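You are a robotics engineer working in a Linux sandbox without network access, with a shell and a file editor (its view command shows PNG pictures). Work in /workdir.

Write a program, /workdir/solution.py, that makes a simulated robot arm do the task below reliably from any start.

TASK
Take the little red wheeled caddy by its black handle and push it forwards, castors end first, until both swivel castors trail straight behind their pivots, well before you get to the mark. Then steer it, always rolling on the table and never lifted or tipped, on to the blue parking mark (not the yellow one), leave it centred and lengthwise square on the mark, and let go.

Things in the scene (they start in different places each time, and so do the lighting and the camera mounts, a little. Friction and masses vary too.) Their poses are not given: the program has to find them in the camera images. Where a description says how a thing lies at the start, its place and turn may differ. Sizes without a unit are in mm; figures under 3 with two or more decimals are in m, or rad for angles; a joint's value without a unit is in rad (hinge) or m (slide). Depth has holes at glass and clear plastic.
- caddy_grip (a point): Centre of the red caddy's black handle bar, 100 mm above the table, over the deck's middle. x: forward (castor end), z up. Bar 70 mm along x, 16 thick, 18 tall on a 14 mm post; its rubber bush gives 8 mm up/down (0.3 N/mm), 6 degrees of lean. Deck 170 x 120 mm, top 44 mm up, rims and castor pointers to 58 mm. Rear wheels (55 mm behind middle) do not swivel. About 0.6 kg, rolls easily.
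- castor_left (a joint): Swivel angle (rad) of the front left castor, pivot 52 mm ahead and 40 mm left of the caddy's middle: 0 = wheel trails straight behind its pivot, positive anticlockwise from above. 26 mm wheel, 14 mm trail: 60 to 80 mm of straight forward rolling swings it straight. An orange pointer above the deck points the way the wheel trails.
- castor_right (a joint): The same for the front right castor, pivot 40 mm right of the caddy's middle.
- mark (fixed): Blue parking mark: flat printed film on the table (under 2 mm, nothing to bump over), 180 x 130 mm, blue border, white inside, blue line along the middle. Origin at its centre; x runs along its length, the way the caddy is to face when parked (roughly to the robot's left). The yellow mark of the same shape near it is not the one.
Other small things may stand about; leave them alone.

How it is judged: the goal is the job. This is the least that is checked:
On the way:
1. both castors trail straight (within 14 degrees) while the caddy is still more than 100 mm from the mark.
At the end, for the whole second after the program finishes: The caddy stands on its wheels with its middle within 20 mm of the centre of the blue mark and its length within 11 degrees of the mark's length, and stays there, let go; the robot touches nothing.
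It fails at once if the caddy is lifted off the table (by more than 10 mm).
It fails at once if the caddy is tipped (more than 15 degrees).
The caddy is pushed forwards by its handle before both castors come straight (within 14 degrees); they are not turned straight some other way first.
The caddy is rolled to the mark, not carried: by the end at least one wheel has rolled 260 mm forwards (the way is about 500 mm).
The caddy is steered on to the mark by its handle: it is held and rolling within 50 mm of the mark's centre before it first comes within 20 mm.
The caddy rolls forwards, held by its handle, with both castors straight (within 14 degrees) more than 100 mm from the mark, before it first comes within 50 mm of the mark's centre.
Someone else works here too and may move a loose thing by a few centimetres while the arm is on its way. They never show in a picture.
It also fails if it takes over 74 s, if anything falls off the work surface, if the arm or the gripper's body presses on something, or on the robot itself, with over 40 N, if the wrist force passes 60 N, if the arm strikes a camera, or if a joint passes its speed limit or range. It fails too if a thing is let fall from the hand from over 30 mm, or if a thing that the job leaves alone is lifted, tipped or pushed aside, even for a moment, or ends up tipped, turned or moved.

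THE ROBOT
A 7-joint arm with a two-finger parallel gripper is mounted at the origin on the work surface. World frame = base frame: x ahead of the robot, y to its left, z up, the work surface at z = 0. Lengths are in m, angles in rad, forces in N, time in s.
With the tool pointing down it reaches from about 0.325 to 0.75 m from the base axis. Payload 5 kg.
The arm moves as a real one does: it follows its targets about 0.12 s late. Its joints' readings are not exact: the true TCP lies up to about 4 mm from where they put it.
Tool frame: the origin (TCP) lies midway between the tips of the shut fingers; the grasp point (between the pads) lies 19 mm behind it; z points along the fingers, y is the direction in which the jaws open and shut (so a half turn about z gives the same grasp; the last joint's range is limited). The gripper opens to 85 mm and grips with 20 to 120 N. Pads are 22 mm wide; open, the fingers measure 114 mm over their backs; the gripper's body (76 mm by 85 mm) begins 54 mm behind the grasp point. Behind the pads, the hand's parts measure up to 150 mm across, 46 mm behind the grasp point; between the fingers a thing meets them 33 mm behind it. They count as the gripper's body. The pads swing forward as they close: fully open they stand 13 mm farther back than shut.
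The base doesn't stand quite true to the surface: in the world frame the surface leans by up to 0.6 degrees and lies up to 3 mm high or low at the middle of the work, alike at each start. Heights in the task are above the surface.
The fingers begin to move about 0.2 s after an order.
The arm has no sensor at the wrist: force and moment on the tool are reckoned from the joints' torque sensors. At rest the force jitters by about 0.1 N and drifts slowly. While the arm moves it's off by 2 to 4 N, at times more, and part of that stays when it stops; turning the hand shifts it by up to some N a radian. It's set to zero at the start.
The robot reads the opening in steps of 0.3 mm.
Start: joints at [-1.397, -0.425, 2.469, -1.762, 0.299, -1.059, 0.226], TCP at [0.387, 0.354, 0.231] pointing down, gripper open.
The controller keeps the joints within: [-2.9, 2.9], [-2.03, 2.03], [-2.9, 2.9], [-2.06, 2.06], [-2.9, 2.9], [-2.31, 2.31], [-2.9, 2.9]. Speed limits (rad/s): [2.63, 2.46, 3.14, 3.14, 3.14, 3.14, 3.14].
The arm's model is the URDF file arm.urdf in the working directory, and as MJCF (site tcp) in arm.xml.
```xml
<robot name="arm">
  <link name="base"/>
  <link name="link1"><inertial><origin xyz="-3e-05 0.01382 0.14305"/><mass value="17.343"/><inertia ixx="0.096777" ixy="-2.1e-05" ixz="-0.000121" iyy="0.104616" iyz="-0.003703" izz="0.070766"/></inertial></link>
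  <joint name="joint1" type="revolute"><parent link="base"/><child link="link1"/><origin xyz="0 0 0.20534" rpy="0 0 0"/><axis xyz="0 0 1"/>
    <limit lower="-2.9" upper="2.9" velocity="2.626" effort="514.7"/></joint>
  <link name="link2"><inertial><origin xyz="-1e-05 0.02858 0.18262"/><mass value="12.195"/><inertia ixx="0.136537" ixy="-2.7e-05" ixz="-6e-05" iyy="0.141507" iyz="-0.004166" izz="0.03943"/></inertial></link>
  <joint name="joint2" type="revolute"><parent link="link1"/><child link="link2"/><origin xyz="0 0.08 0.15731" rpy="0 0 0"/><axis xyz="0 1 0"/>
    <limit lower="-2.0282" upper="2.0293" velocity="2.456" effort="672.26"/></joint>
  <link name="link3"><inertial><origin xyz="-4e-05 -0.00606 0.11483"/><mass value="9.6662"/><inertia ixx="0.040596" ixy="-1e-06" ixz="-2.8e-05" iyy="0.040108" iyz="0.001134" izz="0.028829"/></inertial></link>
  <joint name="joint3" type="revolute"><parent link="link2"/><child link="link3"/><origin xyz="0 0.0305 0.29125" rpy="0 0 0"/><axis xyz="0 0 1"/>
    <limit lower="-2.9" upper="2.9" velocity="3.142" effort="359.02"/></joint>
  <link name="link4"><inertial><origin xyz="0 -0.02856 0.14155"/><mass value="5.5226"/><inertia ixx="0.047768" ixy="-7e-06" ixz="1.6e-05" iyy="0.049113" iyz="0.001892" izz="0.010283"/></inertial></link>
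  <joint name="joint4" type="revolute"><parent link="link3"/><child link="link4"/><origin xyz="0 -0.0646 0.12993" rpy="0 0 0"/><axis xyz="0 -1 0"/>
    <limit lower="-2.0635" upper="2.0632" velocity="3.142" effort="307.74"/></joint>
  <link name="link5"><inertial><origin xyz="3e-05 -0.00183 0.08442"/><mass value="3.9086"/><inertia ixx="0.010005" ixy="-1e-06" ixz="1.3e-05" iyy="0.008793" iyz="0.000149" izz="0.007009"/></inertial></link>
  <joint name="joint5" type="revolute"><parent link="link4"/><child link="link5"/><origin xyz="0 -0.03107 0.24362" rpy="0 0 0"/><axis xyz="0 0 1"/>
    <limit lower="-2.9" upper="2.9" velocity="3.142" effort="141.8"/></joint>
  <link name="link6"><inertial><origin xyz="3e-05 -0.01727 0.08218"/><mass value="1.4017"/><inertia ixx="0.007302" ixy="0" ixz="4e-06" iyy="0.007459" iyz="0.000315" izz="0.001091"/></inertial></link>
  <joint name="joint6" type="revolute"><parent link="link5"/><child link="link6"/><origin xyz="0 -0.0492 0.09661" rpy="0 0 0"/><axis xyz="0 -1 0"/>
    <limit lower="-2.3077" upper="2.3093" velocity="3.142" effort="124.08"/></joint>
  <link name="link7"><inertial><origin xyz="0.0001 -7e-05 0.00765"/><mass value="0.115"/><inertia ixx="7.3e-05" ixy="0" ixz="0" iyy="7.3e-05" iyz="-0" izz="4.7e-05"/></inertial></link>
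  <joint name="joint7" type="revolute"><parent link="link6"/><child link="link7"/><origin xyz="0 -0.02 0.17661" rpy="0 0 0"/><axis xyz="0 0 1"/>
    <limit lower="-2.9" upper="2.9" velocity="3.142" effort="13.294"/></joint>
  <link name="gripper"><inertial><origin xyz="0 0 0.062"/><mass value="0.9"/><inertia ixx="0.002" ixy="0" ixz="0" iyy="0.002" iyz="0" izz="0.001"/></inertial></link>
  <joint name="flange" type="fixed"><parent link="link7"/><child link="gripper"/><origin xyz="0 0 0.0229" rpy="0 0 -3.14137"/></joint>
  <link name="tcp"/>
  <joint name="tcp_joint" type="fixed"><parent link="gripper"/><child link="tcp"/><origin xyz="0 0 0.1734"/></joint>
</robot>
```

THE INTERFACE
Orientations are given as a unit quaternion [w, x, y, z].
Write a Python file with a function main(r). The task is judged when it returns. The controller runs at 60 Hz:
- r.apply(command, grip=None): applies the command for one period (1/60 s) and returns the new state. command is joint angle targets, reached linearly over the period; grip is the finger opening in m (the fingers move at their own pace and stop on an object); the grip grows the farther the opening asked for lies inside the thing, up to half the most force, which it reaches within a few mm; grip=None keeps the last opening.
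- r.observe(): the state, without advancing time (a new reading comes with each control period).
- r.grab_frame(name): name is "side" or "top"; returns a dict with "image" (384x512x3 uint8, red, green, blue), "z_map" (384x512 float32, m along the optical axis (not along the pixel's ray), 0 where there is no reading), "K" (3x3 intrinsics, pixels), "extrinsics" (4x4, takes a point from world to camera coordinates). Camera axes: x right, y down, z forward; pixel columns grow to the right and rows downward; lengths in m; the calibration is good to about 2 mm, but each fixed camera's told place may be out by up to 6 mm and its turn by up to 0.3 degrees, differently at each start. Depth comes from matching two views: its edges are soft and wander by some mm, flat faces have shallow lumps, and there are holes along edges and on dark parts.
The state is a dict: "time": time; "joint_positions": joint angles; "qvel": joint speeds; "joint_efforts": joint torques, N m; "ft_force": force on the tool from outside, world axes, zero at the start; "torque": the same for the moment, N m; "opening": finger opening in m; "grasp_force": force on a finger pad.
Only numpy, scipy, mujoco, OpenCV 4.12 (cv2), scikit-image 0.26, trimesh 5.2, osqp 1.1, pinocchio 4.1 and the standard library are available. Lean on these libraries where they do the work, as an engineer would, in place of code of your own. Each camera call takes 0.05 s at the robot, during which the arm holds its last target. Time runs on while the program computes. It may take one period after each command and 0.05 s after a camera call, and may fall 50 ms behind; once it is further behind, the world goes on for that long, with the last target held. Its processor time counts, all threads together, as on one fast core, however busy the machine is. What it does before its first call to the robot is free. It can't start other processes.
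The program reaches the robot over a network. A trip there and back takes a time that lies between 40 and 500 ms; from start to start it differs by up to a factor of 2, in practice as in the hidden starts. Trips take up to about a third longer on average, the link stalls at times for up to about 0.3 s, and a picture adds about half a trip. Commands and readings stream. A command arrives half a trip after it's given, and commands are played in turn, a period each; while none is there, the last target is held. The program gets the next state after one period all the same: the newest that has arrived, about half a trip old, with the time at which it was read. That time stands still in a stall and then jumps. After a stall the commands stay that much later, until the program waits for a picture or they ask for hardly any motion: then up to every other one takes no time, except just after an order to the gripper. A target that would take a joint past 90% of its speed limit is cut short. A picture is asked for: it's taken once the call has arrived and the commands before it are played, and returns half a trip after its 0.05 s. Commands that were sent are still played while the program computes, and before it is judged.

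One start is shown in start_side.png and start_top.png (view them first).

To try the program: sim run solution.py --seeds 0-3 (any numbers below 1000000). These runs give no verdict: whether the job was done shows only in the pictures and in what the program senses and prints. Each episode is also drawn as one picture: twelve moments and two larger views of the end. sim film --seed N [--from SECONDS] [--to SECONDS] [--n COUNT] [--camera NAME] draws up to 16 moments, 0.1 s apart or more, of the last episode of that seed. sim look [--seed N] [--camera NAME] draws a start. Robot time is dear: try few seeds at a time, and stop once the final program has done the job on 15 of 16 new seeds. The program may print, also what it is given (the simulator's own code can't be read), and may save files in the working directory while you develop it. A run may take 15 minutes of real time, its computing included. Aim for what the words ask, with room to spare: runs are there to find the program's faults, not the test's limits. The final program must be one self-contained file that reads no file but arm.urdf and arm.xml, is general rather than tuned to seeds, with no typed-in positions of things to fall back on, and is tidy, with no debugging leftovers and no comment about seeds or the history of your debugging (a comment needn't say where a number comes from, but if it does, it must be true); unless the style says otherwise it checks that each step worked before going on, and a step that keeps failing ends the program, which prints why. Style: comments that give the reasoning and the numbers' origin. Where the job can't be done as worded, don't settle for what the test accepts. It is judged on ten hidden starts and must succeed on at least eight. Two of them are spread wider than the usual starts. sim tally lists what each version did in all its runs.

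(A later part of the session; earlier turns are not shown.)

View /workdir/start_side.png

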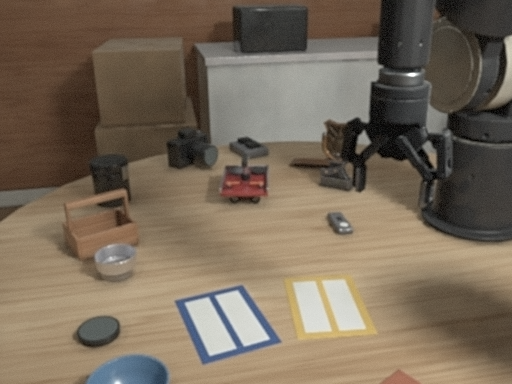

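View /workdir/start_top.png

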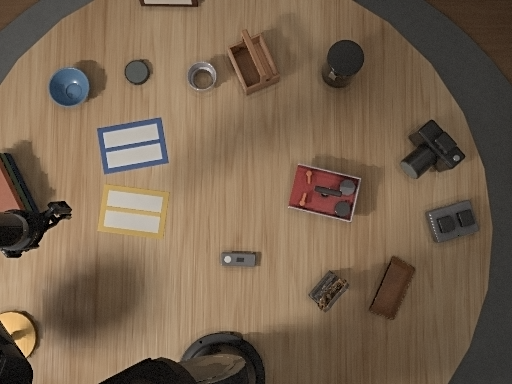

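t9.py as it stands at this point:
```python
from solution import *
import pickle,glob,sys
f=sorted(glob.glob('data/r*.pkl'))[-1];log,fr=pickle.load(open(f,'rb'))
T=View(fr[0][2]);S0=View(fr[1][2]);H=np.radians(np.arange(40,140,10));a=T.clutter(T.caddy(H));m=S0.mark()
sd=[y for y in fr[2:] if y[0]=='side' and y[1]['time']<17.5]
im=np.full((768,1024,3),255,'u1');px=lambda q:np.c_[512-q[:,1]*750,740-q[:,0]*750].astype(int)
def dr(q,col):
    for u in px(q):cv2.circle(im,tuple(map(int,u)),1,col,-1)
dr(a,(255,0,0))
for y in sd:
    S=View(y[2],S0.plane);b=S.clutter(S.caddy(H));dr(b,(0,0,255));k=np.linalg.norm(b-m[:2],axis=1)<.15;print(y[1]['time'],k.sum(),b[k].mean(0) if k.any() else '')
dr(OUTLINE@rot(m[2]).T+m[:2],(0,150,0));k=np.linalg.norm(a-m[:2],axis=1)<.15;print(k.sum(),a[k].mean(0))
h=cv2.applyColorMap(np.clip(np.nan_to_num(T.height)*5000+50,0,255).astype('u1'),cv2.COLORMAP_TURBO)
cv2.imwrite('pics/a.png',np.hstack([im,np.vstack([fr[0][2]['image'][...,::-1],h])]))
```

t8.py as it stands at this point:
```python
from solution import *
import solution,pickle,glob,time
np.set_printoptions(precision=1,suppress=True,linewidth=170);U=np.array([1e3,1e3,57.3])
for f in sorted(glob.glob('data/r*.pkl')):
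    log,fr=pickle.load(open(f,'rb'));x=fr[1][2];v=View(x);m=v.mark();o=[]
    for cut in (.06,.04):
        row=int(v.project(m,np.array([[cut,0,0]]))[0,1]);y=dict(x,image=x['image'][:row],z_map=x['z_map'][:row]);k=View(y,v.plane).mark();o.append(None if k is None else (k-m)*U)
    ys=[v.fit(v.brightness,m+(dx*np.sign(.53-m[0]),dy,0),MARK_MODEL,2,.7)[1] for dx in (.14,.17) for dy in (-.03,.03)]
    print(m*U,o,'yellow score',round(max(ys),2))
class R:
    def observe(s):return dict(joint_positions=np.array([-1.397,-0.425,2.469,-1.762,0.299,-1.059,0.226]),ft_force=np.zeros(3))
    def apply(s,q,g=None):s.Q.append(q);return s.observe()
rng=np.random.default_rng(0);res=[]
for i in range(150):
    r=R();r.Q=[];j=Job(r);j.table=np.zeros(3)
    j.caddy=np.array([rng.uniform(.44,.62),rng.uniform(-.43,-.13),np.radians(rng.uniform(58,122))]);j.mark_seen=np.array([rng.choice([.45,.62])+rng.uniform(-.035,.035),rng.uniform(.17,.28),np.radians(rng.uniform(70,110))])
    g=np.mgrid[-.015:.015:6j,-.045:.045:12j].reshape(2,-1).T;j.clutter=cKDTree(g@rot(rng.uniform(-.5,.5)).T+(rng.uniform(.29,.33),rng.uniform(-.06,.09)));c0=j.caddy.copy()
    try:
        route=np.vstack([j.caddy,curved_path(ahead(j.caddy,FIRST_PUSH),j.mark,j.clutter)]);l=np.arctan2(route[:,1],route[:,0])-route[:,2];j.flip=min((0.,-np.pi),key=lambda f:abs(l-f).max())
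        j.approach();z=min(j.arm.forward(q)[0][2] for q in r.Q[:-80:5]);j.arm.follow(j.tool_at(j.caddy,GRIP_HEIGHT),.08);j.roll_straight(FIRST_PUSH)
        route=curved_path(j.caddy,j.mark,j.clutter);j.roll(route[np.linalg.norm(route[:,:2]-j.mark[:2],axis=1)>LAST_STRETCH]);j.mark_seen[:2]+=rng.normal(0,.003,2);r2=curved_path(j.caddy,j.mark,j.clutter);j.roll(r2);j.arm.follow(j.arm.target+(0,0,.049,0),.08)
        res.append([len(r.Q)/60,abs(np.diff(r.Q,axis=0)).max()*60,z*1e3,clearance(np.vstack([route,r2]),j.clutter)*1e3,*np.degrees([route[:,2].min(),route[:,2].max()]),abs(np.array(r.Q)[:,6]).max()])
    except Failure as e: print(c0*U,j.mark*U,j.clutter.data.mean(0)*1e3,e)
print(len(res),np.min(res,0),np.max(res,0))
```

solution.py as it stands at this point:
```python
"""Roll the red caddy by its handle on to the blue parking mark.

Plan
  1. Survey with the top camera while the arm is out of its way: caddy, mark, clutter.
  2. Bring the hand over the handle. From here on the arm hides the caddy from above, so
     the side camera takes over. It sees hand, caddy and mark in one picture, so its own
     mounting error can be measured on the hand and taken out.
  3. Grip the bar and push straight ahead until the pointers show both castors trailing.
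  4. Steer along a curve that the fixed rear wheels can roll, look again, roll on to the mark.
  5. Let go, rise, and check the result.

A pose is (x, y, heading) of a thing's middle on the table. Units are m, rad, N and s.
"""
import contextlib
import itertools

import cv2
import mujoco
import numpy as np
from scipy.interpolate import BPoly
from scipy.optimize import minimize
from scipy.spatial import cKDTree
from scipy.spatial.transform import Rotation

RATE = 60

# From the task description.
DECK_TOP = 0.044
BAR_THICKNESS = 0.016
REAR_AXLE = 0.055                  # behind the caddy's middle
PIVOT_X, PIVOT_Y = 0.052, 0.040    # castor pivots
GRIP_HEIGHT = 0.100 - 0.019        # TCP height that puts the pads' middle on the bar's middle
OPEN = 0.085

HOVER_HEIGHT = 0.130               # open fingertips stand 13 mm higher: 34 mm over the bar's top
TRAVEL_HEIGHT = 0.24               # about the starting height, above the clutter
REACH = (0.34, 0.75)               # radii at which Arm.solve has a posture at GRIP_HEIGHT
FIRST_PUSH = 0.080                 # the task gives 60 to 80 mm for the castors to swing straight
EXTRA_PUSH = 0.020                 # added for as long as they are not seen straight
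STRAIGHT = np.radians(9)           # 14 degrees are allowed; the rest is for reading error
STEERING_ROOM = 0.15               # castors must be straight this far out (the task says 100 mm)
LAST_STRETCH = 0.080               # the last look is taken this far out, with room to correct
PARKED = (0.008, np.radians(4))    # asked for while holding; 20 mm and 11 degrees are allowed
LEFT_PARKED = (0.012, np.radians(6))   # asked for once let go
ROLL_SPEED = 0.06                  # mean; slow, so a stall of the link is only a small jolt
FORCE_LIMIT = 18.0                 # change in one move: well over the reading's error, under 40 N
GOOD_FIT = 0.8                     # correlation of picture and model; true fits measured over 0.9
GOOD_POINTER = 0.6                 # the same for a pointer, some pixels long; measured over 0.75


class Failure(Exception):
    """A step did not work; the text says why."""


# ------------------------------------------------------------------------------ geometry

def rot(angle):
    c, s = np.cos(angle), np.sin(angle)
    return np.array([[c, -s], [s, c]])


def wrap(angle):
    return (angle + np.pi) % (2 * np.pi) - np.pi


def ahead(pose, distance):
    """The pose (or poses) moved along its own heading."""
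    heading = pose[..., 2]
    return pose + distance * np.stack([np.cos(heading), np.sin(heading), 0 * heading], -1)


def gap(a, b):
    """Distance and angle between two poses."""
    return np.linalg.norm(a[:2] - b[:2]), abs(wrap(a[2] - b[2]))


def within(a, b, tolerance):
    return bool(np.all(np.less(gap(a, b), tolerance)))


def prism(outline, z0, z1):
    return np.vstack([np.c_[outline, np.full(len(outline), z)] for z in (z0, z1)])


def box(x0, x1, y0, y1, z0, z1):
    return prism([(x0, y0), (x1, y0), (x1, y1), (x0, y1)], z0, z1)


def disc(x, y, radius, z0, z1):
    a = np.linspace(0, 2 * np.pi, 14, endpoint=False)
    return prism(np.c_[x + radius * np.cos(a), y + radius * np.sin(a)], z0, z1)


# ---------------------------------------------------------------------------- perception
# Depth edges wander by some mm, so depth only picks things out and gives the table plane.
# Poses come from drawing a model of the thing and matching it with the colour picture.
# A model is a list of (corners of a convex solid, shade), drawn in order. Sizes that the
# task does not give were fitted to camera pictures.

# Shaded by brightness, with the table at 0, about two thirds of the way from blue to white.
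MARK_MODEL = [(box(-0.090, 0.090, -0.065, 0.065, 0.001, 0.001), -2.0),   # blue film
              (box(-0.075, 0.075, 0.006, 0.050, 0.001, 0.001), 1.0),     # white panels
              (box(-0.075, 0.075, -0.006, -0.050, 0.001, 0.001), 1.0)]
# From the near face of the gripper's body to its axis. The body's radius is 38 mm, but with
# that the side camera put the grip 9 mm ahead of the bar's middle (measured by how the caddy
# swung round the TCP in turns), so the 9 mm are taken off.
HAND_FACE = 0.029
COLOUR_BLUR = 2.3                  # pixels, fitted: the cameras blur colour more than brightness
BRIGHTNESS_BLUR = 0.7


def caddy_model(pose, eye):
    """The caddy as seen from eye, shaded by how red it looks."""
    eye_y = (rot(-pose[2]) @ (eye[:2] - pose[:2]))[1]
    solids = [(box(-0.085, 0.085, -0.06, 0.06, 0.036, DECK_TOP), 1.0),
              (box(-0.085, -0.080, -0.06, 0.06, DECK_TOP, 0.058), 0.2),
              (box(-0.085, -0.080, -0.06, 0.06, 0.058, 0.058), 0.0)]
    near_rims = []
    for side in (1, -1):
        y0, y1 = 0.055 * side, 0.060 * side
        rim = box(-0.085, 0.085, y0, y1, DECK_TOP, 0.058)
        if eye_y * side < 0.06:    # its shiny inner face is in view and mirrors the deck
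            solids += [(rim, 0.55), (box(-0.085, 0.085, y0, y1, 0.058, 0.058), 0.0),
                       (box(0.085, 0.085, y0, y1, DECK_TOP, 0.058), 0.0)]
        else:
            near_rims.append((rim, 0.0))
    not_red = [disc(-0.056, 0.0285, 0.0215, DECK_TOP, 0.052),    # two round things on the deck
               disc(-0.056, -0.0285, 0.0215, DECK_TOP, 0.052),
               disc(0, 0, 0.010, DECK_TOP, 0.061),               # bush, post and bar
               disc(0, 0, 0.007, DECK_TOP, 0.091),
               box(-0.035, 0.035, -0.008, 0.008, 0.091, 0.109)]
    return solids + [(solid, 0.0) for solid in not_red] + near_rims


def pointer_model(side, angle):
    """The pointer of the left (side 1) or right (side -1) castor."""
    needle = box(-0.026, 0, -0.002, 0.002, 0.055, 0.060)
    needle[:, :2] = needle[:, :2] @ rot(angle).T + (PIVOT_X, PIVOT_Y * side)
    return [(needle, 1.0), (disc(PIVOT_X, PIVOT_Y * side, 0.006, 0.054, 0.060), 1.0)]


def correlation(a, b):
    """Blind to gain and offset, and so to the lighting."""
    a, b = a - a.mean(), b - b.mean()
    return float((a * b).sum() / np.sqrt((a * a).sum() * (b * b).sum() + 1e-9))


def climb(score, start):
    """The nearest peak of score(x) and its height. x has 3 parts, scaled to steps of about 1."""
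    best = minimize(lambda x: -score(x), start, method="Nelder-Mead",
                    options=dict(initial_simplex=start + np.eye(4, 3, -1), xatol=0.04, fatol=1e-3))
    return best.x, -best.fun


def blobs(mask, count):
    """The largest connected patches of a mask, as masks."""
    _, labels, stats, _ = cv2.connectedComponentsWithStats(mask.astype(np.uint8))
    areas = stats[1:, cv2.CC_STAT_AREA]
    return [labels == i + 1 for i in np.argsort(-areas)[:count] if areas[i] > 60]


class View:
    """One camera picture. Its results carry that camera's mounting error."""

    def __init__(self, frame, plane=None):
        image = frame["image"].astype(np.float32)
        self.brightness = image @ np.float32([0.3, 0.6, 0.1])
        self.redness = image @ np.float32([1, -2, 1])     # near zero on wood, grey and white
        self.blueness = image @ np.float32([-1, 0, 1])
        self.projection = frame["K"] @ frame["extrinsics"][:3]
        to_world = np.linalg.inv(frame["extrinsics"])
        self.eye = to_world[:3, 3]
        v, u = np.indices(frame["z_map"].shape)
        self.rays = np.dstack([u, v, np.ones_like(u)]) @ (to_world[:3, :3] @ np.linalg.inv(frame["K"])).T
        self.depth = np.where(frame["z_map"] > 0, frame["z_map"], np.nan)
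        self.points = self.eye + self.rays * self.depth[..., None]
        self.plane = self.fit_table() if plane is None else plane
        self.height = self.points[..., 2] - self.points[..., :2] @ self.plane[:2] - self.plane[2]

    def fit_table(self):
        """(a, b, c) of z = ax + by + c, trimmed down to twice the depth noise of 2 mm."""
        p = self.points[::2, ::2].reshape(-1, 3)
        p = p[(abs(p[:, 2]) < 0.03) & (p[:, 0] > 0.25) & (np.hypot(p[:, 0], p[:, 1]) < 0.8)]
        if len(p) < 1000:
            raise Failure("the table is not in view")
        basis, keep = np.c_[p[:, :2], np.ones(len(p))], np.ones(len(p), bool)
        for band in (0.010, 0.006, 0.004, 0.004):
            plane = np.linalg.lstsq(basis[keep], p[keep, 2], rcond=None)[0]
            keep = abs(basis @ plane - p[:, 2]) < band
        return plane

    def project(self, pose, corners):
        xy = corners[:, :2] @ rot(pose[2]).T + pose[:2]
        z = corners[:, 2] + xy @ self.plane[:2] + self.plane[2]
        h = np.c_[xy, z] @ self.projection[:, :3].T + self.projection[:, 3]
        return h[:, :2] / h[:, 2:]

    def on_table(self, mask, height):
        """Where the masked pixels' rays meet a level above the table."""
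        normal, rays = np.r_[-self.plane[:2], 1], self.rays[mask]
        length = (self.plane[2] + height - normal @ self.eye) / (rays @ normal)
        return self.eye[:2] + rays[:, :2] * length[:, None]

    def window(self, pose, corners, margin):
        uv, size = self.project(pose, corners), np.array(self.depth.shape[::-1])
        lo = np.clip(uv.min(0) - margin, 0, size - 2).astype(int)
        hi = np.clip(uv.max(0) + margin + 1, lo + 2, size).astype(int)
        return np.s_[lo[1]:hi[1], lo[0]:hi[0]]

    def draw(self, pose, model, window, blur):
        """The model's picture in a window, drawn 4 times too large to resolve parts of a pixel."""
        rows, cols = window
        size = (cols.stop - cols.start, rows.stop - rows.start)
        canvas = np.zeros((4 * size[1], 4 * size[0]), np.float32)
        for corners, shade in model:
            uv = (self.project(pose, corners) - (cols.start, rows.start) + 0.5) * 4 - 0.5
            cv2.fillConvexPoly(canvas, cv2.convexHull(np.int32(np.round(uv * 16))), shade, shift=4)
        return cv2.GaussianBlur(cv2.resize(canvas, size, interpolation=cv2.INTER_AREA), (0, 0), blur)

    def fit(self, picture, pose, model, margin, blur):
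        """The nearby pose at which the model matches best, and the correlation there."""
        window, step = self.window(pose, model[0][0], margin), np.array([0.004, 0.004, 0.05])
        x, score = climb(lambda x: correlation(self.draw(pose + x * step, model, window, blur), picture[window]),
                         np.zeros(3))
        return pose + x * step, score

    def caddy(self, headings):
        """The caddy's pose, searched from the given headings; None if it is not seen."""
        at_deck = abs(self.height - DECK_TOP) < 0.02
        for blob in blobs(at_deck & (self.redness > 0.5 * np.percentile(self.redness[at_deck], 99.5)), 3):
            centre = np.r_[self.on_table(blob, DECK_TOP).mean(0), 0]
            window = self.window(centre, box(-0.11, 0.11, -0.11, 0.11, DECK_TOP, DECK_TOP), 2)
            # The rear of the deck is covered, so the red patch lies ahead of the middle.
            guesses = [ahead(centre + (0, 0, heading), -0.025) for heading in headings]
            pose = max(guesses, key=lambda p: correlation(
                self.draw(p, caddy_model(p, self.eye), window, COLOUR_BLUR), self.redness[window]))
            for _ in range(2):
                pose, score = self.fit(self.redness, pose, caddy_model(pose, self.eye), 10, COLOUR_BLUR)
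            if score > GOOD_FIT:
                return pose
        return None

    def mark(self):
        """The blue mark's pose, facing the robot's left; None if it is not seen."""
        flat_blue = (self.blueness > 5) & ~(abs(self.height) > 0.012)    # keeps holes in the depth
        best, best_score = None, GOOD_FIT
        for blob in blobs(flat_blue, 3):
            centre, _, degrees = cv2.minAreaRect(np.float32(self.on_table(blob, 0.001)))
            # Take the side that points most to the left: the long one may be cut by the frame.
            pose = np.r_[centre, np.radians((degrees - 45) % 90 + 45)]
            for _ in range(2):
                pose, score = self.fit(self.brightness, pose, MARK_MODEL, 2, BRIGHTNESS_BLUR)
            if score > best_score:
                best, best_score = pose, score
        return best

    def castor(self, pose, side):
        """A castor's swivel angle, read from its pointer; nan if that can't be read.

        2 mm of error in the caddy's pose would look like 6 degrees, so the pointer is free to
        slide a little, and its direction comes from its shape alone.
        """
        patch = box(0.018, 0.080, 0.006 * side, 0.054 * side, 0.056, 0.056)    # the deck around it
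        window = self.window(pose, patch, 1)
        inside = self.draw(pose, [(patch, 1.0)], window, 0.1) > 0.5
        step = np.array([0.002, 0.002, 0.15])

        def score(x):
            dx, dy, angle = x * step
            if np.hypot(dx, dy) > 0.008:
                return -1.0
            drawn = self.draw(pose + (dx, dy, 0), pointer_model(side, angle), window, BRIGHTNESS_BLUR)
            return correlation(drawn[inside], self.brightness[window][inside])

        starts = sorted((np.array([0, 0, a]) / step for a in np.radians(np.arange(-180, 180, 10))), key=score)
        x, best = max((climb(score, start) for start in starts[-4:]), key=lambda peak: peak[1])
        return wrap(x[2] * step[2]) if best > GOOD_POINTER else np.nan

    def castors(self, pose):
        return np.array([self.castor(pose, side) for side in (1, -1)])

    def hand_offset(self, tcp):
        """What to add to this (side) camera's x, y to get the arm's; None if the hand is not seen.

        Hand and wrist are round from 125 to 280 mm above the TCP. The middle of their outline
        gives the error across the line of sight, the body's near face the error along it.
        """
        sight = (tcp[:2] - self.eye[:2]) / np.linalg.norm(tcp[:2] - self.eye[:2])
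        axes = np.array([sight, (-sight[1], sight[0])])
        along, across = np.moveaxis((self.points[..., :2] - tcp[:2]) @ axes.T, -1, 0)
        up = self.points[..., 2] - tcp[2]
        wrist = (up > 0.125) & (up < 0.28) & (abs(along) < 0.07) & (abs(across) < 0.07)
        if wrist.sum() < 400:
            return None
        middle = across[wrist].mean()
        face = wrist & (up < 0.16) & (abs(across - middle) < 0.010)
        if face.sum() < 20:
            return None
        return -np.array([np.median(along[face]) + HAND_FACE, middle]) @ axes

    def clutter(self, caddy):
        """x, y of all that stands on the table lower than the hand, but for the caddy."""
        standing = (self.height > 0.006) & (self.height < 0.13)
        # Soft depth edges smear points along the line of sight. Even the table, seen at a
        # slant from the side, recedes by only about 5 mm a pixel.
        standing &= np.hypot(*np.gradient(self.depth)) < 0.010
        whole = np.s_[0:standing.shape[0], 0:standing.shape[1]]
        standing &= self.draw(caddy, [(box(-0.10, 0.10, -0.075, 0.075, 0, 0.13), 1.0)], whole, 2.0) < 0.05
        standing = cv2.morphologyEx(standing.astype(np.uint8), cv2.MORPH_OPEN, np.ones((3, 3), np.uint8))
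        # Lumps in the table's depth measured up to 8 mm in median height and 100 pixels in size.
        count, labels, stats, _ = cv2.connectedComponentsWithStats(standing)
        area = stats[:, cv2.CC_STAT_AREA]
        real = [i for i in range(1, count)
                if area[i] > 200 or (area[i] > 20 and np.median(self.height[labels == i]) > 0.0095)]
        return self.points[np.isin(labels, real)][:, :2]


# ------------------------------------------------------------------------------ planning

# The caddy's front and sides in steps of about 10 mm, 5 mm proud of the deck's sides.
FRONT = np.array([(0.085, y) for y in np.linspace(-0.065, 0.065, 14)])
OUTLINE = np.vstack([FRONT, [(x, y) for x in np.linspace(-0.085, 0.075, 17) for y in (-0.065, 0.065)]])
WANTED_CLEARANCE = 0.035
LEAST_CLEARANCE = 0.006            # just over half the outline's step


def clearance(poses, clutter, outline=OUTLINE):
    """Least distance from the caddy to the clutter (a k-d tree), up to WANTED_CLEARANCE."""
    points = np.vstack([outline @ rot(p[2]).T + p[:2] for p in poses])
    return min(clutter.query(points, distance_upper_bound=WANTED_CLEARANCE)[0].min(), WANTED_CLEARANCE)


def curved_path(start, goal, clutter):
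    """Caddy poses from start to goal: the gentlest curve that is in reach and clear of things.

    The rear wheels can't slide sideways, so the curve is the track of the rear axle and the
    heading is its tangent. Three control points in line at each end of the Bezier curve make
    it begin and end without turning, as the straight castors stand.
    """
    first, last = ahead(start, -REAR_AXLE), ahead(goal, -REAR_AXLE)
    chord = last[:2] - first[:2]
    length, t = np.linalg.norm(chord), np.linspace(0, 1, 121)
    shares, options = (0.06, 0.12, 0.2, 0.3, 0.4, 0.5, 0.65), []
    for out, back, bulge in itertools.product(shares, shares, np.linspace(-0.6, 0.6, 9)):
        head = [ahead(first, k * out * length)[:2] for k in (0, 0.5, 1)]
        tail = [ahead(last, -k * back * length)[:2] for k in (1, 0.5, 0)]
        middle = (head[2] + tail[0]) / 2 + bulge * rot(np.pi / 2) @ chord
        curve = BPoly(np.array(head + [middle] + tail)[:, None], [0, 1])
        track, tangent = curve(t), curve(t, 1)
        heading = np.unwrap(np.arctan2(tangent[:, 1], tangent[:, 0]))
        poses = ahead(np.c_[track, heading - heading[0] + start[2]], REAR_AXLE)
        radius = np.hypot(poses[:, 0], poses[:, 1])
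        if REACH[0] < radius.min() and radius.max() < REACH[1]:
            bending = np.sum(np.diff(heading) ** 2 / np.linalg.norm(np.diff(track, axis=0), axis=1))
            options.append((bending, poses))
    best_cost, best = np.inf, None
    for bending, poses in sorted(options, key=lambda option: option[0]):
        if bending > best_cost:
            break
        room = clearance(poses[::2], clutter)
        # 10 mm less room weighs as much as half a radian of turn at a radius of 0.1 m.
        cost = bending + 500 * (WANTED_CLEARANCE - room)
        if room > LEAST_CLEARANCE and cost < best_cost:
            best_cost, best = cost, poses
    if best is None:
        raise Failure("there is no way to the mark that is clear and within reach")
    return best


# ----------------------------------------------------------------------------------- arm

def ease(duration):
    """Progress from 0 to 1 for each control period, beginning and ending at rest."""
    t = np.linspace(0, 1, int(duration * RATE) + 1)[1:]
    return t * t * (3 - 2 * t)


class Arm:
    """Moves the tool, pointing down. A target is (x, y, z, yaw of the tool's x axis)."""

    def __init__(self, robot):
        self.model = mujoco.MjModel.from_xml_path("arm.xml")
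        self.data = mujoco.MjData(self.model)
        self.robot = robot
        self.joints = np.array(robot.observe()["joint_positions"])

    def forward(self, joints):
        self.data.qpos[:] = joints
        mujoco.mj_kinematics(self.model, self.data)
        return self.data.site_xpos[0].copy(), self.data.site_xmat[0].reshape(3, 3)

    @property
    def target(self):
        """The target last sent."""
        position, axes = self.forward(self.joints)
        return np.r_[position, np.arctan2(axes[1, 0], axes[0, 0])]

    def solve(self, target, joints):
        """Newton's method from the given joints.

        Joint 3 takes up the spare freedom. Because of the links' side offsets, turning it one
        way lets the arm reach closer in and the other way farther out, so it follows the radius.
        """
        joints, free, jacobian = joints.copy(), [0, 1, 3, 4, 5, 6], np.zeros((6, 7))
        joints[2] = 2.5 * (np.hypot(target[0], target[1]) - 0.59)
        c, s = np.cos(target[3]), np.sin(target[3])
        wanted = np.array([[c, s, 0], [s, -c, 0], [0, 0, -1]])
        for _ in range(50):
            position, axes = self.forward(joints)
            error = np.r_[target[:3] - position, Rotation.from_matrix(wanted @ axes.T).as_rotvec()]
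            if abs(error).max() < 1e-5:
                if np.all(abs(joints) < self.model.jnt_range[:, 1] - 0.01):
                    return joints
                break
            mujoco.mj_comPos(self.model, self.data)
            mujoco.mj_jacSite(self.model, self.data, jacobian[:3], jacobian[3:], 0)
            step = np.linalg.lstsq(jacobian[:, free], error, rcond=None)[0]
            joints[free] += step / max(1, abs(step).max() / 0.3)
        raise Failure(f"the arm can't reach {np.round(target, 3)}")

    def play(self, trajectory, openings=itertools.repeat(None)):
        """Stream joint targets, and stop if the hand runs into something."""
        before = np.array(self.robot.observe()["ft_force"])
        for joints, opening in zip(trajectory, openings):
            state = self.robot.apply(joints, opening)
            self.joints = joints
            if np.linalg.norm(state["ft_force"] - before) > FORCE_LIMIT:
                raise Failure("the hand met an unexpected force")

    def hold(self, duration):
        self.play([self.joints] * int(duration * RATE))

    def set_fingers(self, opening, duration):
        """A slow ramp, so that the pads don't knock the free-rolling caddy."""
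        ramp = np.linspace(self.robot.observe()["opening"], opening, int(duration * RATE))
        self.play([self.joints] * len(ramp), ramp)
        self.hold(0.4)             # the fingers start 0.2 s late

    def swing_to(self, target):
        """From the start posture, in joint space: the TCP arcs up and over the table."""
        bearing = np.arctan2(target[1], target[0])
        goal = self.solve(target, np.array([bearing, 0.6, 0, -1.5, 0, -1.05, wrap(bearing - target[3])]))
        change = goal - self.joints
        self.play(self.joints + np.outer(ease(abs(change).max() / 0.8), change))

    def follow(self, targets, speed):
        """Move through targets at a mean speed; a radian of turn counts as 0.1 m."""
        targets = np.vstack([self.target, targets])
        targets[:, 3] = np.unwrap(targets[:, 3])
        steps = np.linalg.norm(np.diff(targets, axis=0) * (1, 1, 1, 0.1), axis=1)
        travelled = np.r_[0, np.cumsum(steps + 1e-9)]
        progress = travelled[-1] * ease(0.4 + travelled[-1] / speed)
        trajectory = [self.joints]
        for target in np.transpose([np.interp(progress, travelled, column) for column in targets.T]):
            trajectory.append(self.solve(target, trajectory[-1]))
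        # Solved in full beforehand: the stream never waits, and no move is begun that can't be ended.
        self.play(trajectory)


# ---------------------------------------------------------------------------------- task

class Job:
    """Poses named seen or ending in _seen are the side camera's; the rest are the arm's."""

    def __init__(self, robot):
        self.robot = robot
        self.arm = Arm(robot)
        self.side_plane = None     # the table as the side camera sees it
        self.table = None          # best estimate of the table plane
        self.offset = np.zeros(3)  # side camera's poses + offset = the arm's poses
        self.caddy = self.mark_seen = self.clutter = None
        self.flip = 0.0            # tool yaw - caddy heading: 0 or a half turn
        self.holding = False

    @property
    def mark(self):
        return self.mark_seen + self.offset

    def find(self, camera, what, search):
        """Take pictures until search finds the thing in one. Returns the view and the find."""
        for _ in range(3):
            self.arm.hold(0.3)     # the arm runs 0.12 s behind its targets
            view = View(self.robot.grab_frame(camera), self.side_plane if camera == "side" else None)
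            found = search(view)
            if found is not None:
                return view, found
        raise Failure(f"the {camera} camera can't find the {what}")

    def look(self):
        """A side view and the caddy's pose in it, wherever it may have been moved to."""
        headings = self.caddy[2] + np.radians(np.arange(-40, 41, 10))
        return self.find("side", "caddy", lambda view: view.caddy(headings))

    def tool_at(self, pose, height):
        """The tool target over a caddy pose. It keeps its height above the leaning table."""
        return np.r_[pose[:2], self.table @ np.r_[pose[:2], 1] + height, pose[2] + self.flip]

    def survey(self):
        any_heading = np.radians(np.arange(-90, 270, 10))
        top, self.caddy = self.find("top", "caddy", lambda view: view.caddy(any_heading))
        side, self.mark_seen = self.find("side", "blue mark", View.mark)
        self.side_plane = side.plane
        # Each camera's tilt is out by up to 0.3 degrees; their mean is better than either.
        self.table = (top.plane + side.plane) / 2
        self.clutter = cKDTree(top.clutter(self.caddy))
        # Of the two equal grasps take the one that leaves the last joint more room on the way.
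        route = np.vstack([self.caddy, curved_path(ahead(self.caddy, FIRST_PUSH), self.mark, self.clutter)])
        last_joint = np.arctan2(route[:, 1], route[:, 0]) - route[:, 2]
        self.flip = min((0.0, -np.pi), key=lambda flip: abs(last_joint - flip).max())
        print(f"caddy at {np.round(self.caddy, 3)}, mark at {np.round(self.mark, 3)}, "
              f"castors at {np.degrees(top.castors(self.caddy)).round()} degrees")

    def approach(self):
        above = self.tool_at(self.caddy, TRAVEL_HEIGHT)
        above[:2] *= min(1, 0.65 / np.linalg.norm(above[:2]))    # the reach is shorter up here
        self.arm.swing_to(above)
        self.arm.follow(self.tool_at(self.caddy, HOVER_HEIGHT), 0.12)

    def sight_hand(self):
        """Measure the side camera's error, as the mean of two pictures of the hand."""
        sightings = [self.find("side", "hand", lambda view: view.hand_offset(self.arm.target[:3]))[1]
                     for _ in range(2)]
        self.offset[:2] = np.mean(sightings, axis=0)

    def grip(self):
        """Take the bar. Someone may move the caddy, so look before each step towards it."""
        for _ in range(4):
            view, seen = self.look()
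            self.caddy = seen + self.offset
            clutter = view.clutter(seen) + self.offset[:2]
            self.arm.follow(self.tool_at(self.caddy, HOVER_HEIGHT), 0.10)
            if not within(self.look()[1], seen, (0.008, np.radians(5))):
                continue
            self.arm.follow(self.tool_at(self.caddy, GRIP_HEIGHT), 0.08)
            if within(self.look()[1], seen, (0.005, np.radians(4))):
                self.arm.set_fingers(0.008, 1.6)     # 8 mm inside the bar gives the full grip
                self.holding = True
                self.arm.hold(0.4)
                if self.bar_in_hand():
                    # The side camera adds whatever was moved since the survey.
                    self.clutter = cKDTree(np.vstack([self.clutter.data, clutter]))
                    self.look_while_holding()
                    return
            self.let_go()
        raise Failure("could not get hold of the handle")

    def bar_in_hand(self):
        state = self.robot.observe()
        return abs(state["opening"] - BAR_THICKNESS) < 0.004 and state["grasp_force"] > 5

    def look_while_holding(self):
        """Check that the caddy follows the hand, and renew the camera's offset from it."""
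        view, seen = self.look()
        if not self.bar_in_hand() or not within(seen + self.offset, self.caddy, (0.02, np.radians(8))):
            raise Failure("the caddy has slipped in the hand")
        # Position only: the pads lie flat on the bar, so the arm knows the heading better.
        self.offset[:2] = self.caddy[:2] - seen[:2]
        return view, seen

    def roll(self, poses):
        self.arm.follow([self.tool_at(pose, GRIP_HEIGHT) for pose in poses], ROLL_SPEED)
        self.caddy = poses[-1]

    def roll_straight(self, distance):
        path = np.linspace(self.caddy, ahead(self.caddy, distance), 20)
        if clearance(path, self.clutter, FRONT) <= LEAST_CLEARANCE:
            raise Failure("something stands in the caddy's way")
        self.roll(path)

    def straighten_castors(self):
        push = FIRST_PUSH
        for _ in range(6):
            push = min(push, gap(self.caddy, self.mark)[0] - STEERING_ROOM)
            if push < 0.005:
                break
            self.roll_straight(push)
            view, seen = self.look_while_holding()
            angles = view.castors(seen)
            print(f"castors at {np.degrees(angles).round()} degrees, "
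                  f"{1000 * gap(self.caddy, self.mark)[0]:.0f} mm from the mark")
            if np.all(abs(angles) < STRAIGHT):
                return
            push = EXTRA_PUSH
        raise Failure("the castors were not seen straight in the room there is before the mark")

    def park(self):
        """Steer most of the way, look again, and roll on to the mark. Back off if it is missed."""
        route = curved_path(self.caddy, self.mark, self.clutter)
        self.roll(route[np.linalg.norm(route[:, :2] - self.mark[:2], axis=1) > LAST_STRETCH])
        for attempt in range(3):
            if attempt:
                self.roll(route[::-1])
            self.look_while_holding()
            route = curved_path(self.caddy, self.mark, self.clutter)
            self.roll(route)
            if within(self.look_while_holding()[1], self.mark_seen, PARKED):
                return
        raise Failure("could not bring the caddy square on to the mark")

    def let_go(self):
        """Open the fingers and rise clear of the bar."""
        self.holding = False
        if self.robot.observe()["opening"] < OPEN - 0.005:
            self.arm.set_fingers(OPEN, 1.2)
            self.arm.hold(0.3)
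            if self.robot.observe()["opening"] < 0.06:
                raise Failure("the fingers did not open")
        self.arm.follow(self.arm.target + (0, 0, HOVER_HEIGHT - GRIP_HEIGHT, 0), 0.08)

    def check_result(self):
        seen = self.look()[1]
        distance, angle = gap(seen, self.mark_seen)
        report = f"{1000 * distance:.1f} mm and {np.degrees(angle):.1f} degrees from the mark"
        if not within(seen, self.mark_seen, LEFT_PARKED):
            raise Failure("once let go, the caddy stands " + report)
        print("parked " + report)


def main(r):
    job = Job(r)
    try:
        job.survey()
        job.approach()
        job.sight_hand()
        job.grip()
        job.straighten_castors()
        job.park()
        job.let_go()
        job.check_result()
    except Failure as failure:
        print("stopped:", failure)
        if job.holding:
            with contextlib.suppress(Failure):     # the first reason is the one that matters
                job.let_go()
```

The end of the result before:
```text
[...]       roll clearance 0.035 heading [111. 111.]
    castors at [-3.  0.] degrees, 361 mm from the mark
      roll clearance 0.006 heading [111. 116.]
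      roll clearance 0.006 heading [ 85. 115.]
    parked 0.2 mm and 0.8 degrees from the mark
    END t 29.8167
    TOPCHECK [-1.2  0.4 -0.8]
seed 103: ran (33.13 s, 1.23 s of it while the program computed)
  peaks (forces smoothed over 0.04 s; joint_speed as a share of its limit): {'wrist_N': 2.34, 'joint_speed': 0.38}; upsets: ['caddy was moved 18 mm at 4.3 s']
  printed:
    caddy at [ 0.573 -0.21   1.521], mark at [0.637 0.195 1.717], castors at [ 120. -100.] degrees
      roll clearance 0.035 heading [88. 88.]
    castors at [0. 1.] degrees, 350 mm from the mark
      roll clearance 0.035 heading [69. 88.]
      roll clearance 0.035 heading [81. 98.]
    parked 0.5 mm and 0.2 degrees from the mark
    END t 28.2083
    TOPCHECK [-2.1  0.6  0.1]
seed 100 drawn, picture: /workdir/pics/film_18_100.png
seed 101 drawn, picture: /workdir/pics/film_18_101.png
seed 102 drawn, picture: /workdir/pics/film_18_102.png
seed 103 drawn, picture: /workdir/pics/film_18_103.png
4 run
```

```bash
cd /workdir; python3 - <<'E'
import pickle,glob
from solution import *
for f in sorted(glob.glob('data/r*.pkl'))[-4:]:
    log,fr=pickle.load(open(f,'rb'))
    if abs(View(fr[1][2]).mark()[0]-.436)<.005:break
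s=open('t9.py').read().replace("f=sorted(glob.glob('data/r*.pkl'))[-1]","f=%r"%f).replace("<17.5","<9.5").replace("np.vstack([fr[0][2]['image'][...,::-1],h])","np.vstack([fr[0][2]['image'][...,::-1],sd[-1][2]['image'][...,::-1]])");exec(s)
E
```

View /workdir/pics/a.png

```text
6.625 89 [0.34912066 0.11643958]
7.2417 110 [0.34976796 0.11677798]
7.8417 138 [0.34930106 0.11787303]
9.2417 143 [0.34894214 0.11740689]
126 [0.34797942 0.1229804 ]
```

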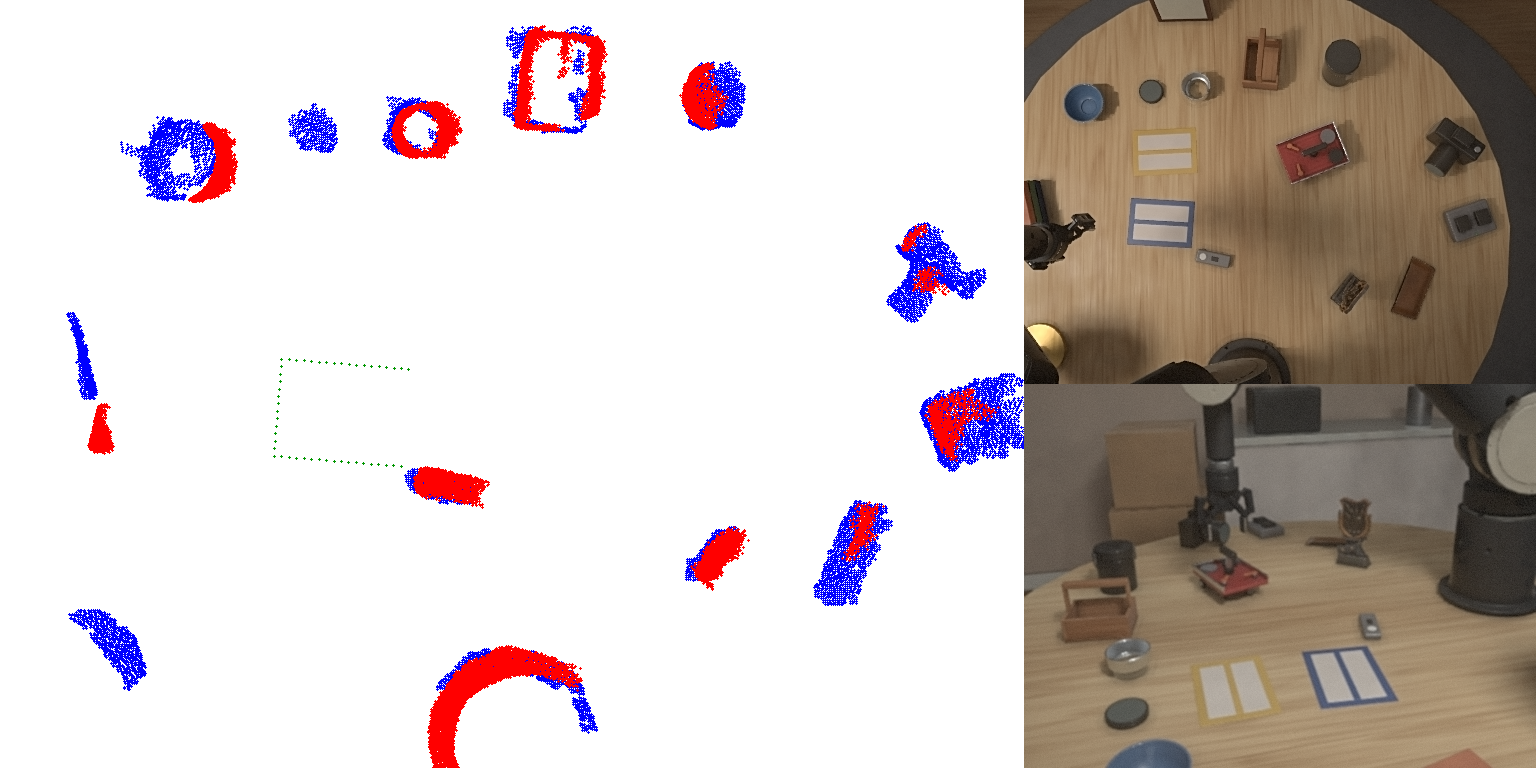

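```bash
cd /workdir; cat > t11.py <<'E'
from solution import *
import pickle,glob
ims=[]
for f in sorted(glob.glob('data/r*.pkl')):
    log,fr=pickle.load(open(f,'rb'));pl=View(fr[1][2]).plane
    for n,st,x in [y for y in fr if y[0]=='side' and y[1]['opening']<.02][2:3]:
        v=View(x,pl);p=v.caddy(np.radians(np.arange(40,141,10)));e=rot(-p[2])@(v.eye[:2]-p[:2])
        if abs(np.arctan2(e[1],e[0]))<.55:continue
        u=v.project(p,np.array([[0,0,.03]]))[0].astype(int)-(70,50);im=cv2.resize(x['image'][u[1]:u[1]+100,u[0]:u[0]+140,::-1],None,fx=6,fy=6,interpolation=cv2.INTER_CUBIC);im=np.clip(im*1.6,0,255).astype('u1')
        for y,c in ((.04,(255,0,0)),(.05,(0,255,0)),(.06,(0,0,255))):
            q=(v.project(p,np.array([[-.055,y*np.sign(e[1]),z] for z in (0,.015)]))-u+.5)*6
            for w in q:cv2.circle(im,tuple(map(int,w)),2,c,-1)
        ims.append(im)
print(len(ims));cv2.imwrite('pics/a.png',np.vstack([np.hstack(ims[:2]),np.hstack(ims[-2:])]))
E
python3 t11.py
```

View /workdir/pics/a.png

```text
3
```

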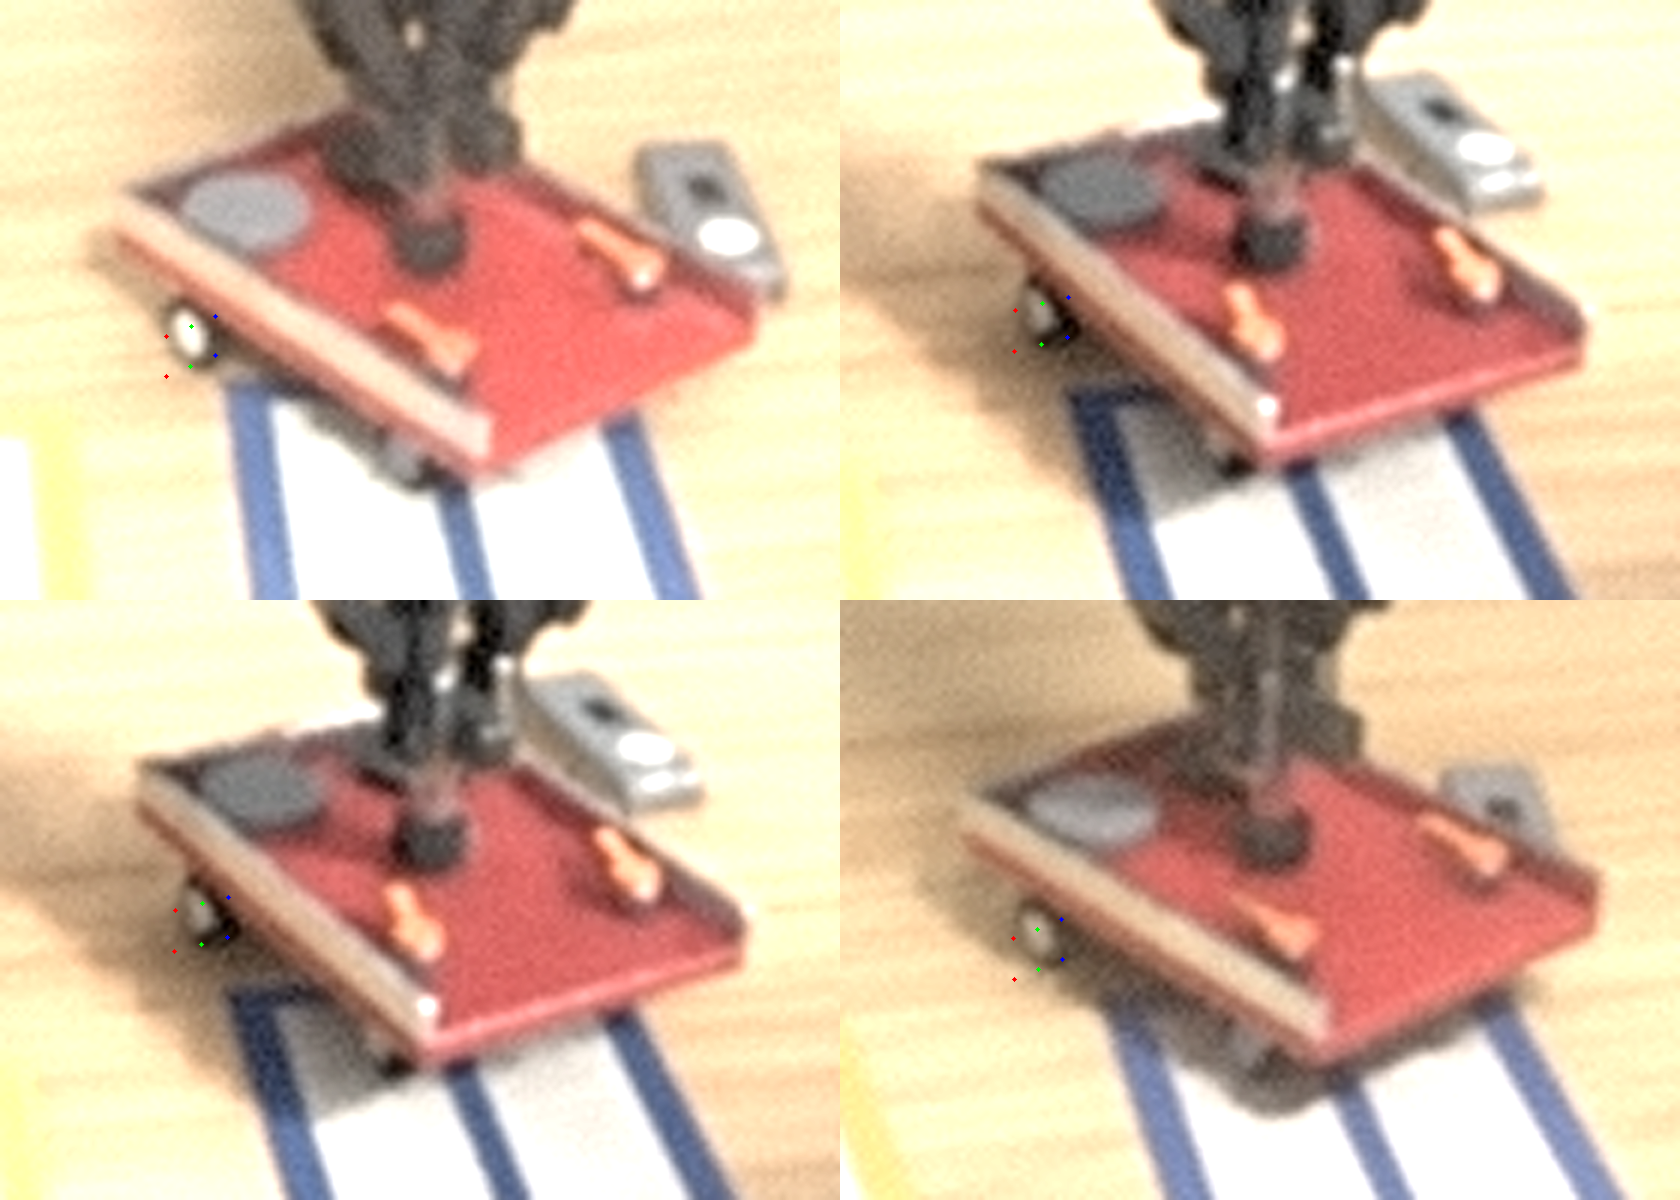

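```bash
cd /workdir; python3 - <<'E'
s=open('solution.py').read()
def rep(a,b):
    global s
    assert s.count(a)==1,a
    s=s.replace(a,b)
def between(a,b,new):
    global s
    i=s.index(a);j=s.index(b,i);s=s[:i]+new+s[j:]
rep('''"""x, y of all that stands on the table lower than the hand, but for the caddy."""''','''"""x, y and height of all that stands on the table below the hand, but for the caddy."""''')
rep("        return self.points[np.isin(labels, real)][:, :2]\n","        return np.dstack([self.points[..., :2], self.height])[np.isin(labels, real)]\n")
rep("PIVOT_X, PIVOT_Y = 0.052, 0.040    # castor pivots\n","PIVOT_X, PIVOT_Y = 0.052, 0.040    # castor pivots\nTRAIL = 0.014\nWHEEL_RADIUS = 0.013\n")
between("# The caddy's front and sides in steps","def curved_path",'''# The deck's front and sides, in steps of 10 mm.
DECK_EDGE = np.array([(0.085, y) for y in np.linspace(-0.05, 0.05, 11)]
                     + [(x, y) for x in np.linspace(-0.085, 0.085, 18) for y in (-0.06, 0.06)])
# The running gear as two rows of wheel-sized discs, so that nothing is straddled either.
# In pictures the rear wheels end about 52 mm from the middle, inside the deck's 60 mm.
REAR_ROW = np.array([(-REAR_AXLE, y) for y in np.linspace(-0.043, 0.043, 5)])
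PIVOT_ROW = np.array([(PIVOT_X, y) for y in np.linspace(-PIVOT_Y, PIVOT_Y, 5)])
UNDER_DECK = 0.022                 # lower things pass under the deck, whose underside is at 36 mm
LEAST_ROOM = 0.003                 # small, since soft depth edges already make things look bigger
AMPLE_ROOM = 0.05


class Clutter:
    """The things to be left alone, as points (x, y, height)."""

    def __init__(self, points):
        self.points = points
        self.everything = cKDTree(points[:, :2])
        self.tall = cKDTree(points[points[:, 2] > UNDER_DECK, :2])

    def room(self, poses):
        """The caddy's distance from them at each pose of a forward path, up to AMPLE_ROOM."""
        def placed(parts):
            return np.array([parts @ rot(pose[2]).T + pose[:2] for pose in poses])

        def distance(tree, parts, radius):
            return tree.query(parts, distance_upper_bound=AMPLE_ROOM + radius)[0].min(1) - radius

        pivots = placed(PIVOT_ROW)
        motion = np.gradient(pivots, axis=0)       # a castor's wheel trails its pivot's motion
        castors = pivots - TRAIL * motion / (np.linalg.norm(motion, axis=2, keepdims=True) + 1e-12)
        wheels = distance(self.everything, np.hstack([castors, placed(REAR_ROW)]), WHEEL_RADIUS)
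        deck = distance(self.tall, placed(DECK_EDGE), 0.005)      # half a step closes the gaps
        return np.minimum(np.minimum(wheels, deck), AMPLE_ROOM)


''')
between("        room = clearance(poses[::2]","    if best is None:",'''        room = clutter.room(poses[::2])
        # Closeness counts all along the way, so one tight spot does not excuse another. Passing
        # at 20 mm for 50 mm weighs about as much as 0.7 rad of turn at a radius of 0.1 m.
        steps = np.linalg.norm(np.gradient(poses[::2, :2], axis=0), axis=1)
        cost = bending + 1000 * steps @ (np.exp(-room / 0.01) - np.exp(-AMPLE_ROOM / 0.01))
        if room.min() > LEAST_ROOM and cost < best_cost:
            best_cost, best = cost, poses
''')
rep('''        self.clutter = cKDTree(top.clutter(self.caddy))
''','''        # The mark is in both pictures and ties the top camera's map to the side camera's.
        mark_from_top = top.mark()
        shift = np.zeros(2) if mark_from_top is None else self.mark_seen[:2] - mark_from_top[:2]
        self.clutter_seen = top.clutter(self.caddy) + np.r_[shift, 0]
''')
rep("self.caddy = self.mark_seen = self.clutter = None","self.caddy = self.mark_seen = self.clutter_seen = None")
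rep("    def find(",'''    @property
    def clutter(self):
        return Clutter(self.clutter_seen + self.offset)

    def find(''')
rep("        self.offset = np.zeros(3)  # side camera's poses + offset = the arm's poses","        self.offset = np.zeros(3)  # side camera's + offset = arm's; only x and y are ever set")
rep("            clutter = view.clutter(seen) + self.offset[:2]\n","")
rep("self.clutter = cKDTree(np.vstack([self.clutter.data, clutter]))","self.clutter_seen = np.vstack([self.clutter_seen, view.clutter(seen)])")
rep("        if clearance(path, self.clutter, FRONT) <= LEAST_CLEARANCE:\n","        room = self.clutter.room(path)\n        if room.min() < min(LEAST_ROOM, room[0]):      # rolling away from a near thing is fine\n")
open('solution.py','w').write(s)
t=open('t8.py').read();t=t[:t.index('for f in sorted')]+t[t.index('class R:'):]
t=t.replace("j.clutter=cKDTree(g@rot(rng.uniform(-.5,.5)).T+(rng.uniform(.29,.33),rng.uniform(-.06,.09)))","j.clutter_seen=np.c_[g@rot(rng.uniform(-.5,.5)).T+(rng.uniform(.31,.35),rng.uniform(-.06,.09)),np.full(len(g),.014)]").replace("clearance(np.vstack([route,r2]),j.clutter)","min(j.clutter.room(route).min(),j.clutter.room(r2).min())").replace("j.clutter.data","j.clutter_seen")+"print(np.sort(np.array(res)[:,3])[:20])"
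open('t8.py','w').write(t)
E
sed -i 's/clearance(P,s.clutter)/s.clutter.room(P).min()/' mk.sh; OMP_NUM_THREADS=1 python3 t8.py; ./mk.sh; sim run dev.py --seeds 102 | grep -v '^     t'
```

```text
[ 442.6 -170.9  120.8] [595.4 277.  105.6] [329.2 -25.1  14. ] there is no way to the mark that is clear and within reach
149 [ 13.7   1.2 231.4  14.9  42.3  79.4   1.3] [ 20.6   1.2 231.5  50.  100.5 136.7   2.5]
[14.9 15.5 17.2 18.5 20.5 22.8 26.8 27.4 27.9 28.2 28.9 30.9 31.  32.3 33.1 35.1 36.2 38.8 39.  39.1]
seed 102: ran (35.3 s, 2.42 s of it while the program computed)
  peaks (forces smoothed over 0.04 s; joint_speed as a share of its limit): {'wrist_N': 2.08, 'joint_speed': 0.42}; upsets: ['caddy was moved 26 mm at 4.8 s']
  printed:
    caddy at [ 0.618 -0.189  1.917], mark at [0.436 0.227 1.492], castors at [ 85. -47.] degrees
      roll clearance 0.050 heading [111. 111.]
    castors at [-3.  0.] degrees, 361 mm from the mark
      roll clearance 0.024 heading [107. 121.]
      roll clearance 0.022 heading [ 85. 124.]
    parked 1.0 mm and 1.0 degrees from the mark
    END t 30.3583
    TOPCHECK [-1.2  1.  -1.1]
seed 102 drawn, picture: /workdir/pics/film_19_102.png
1 run
```

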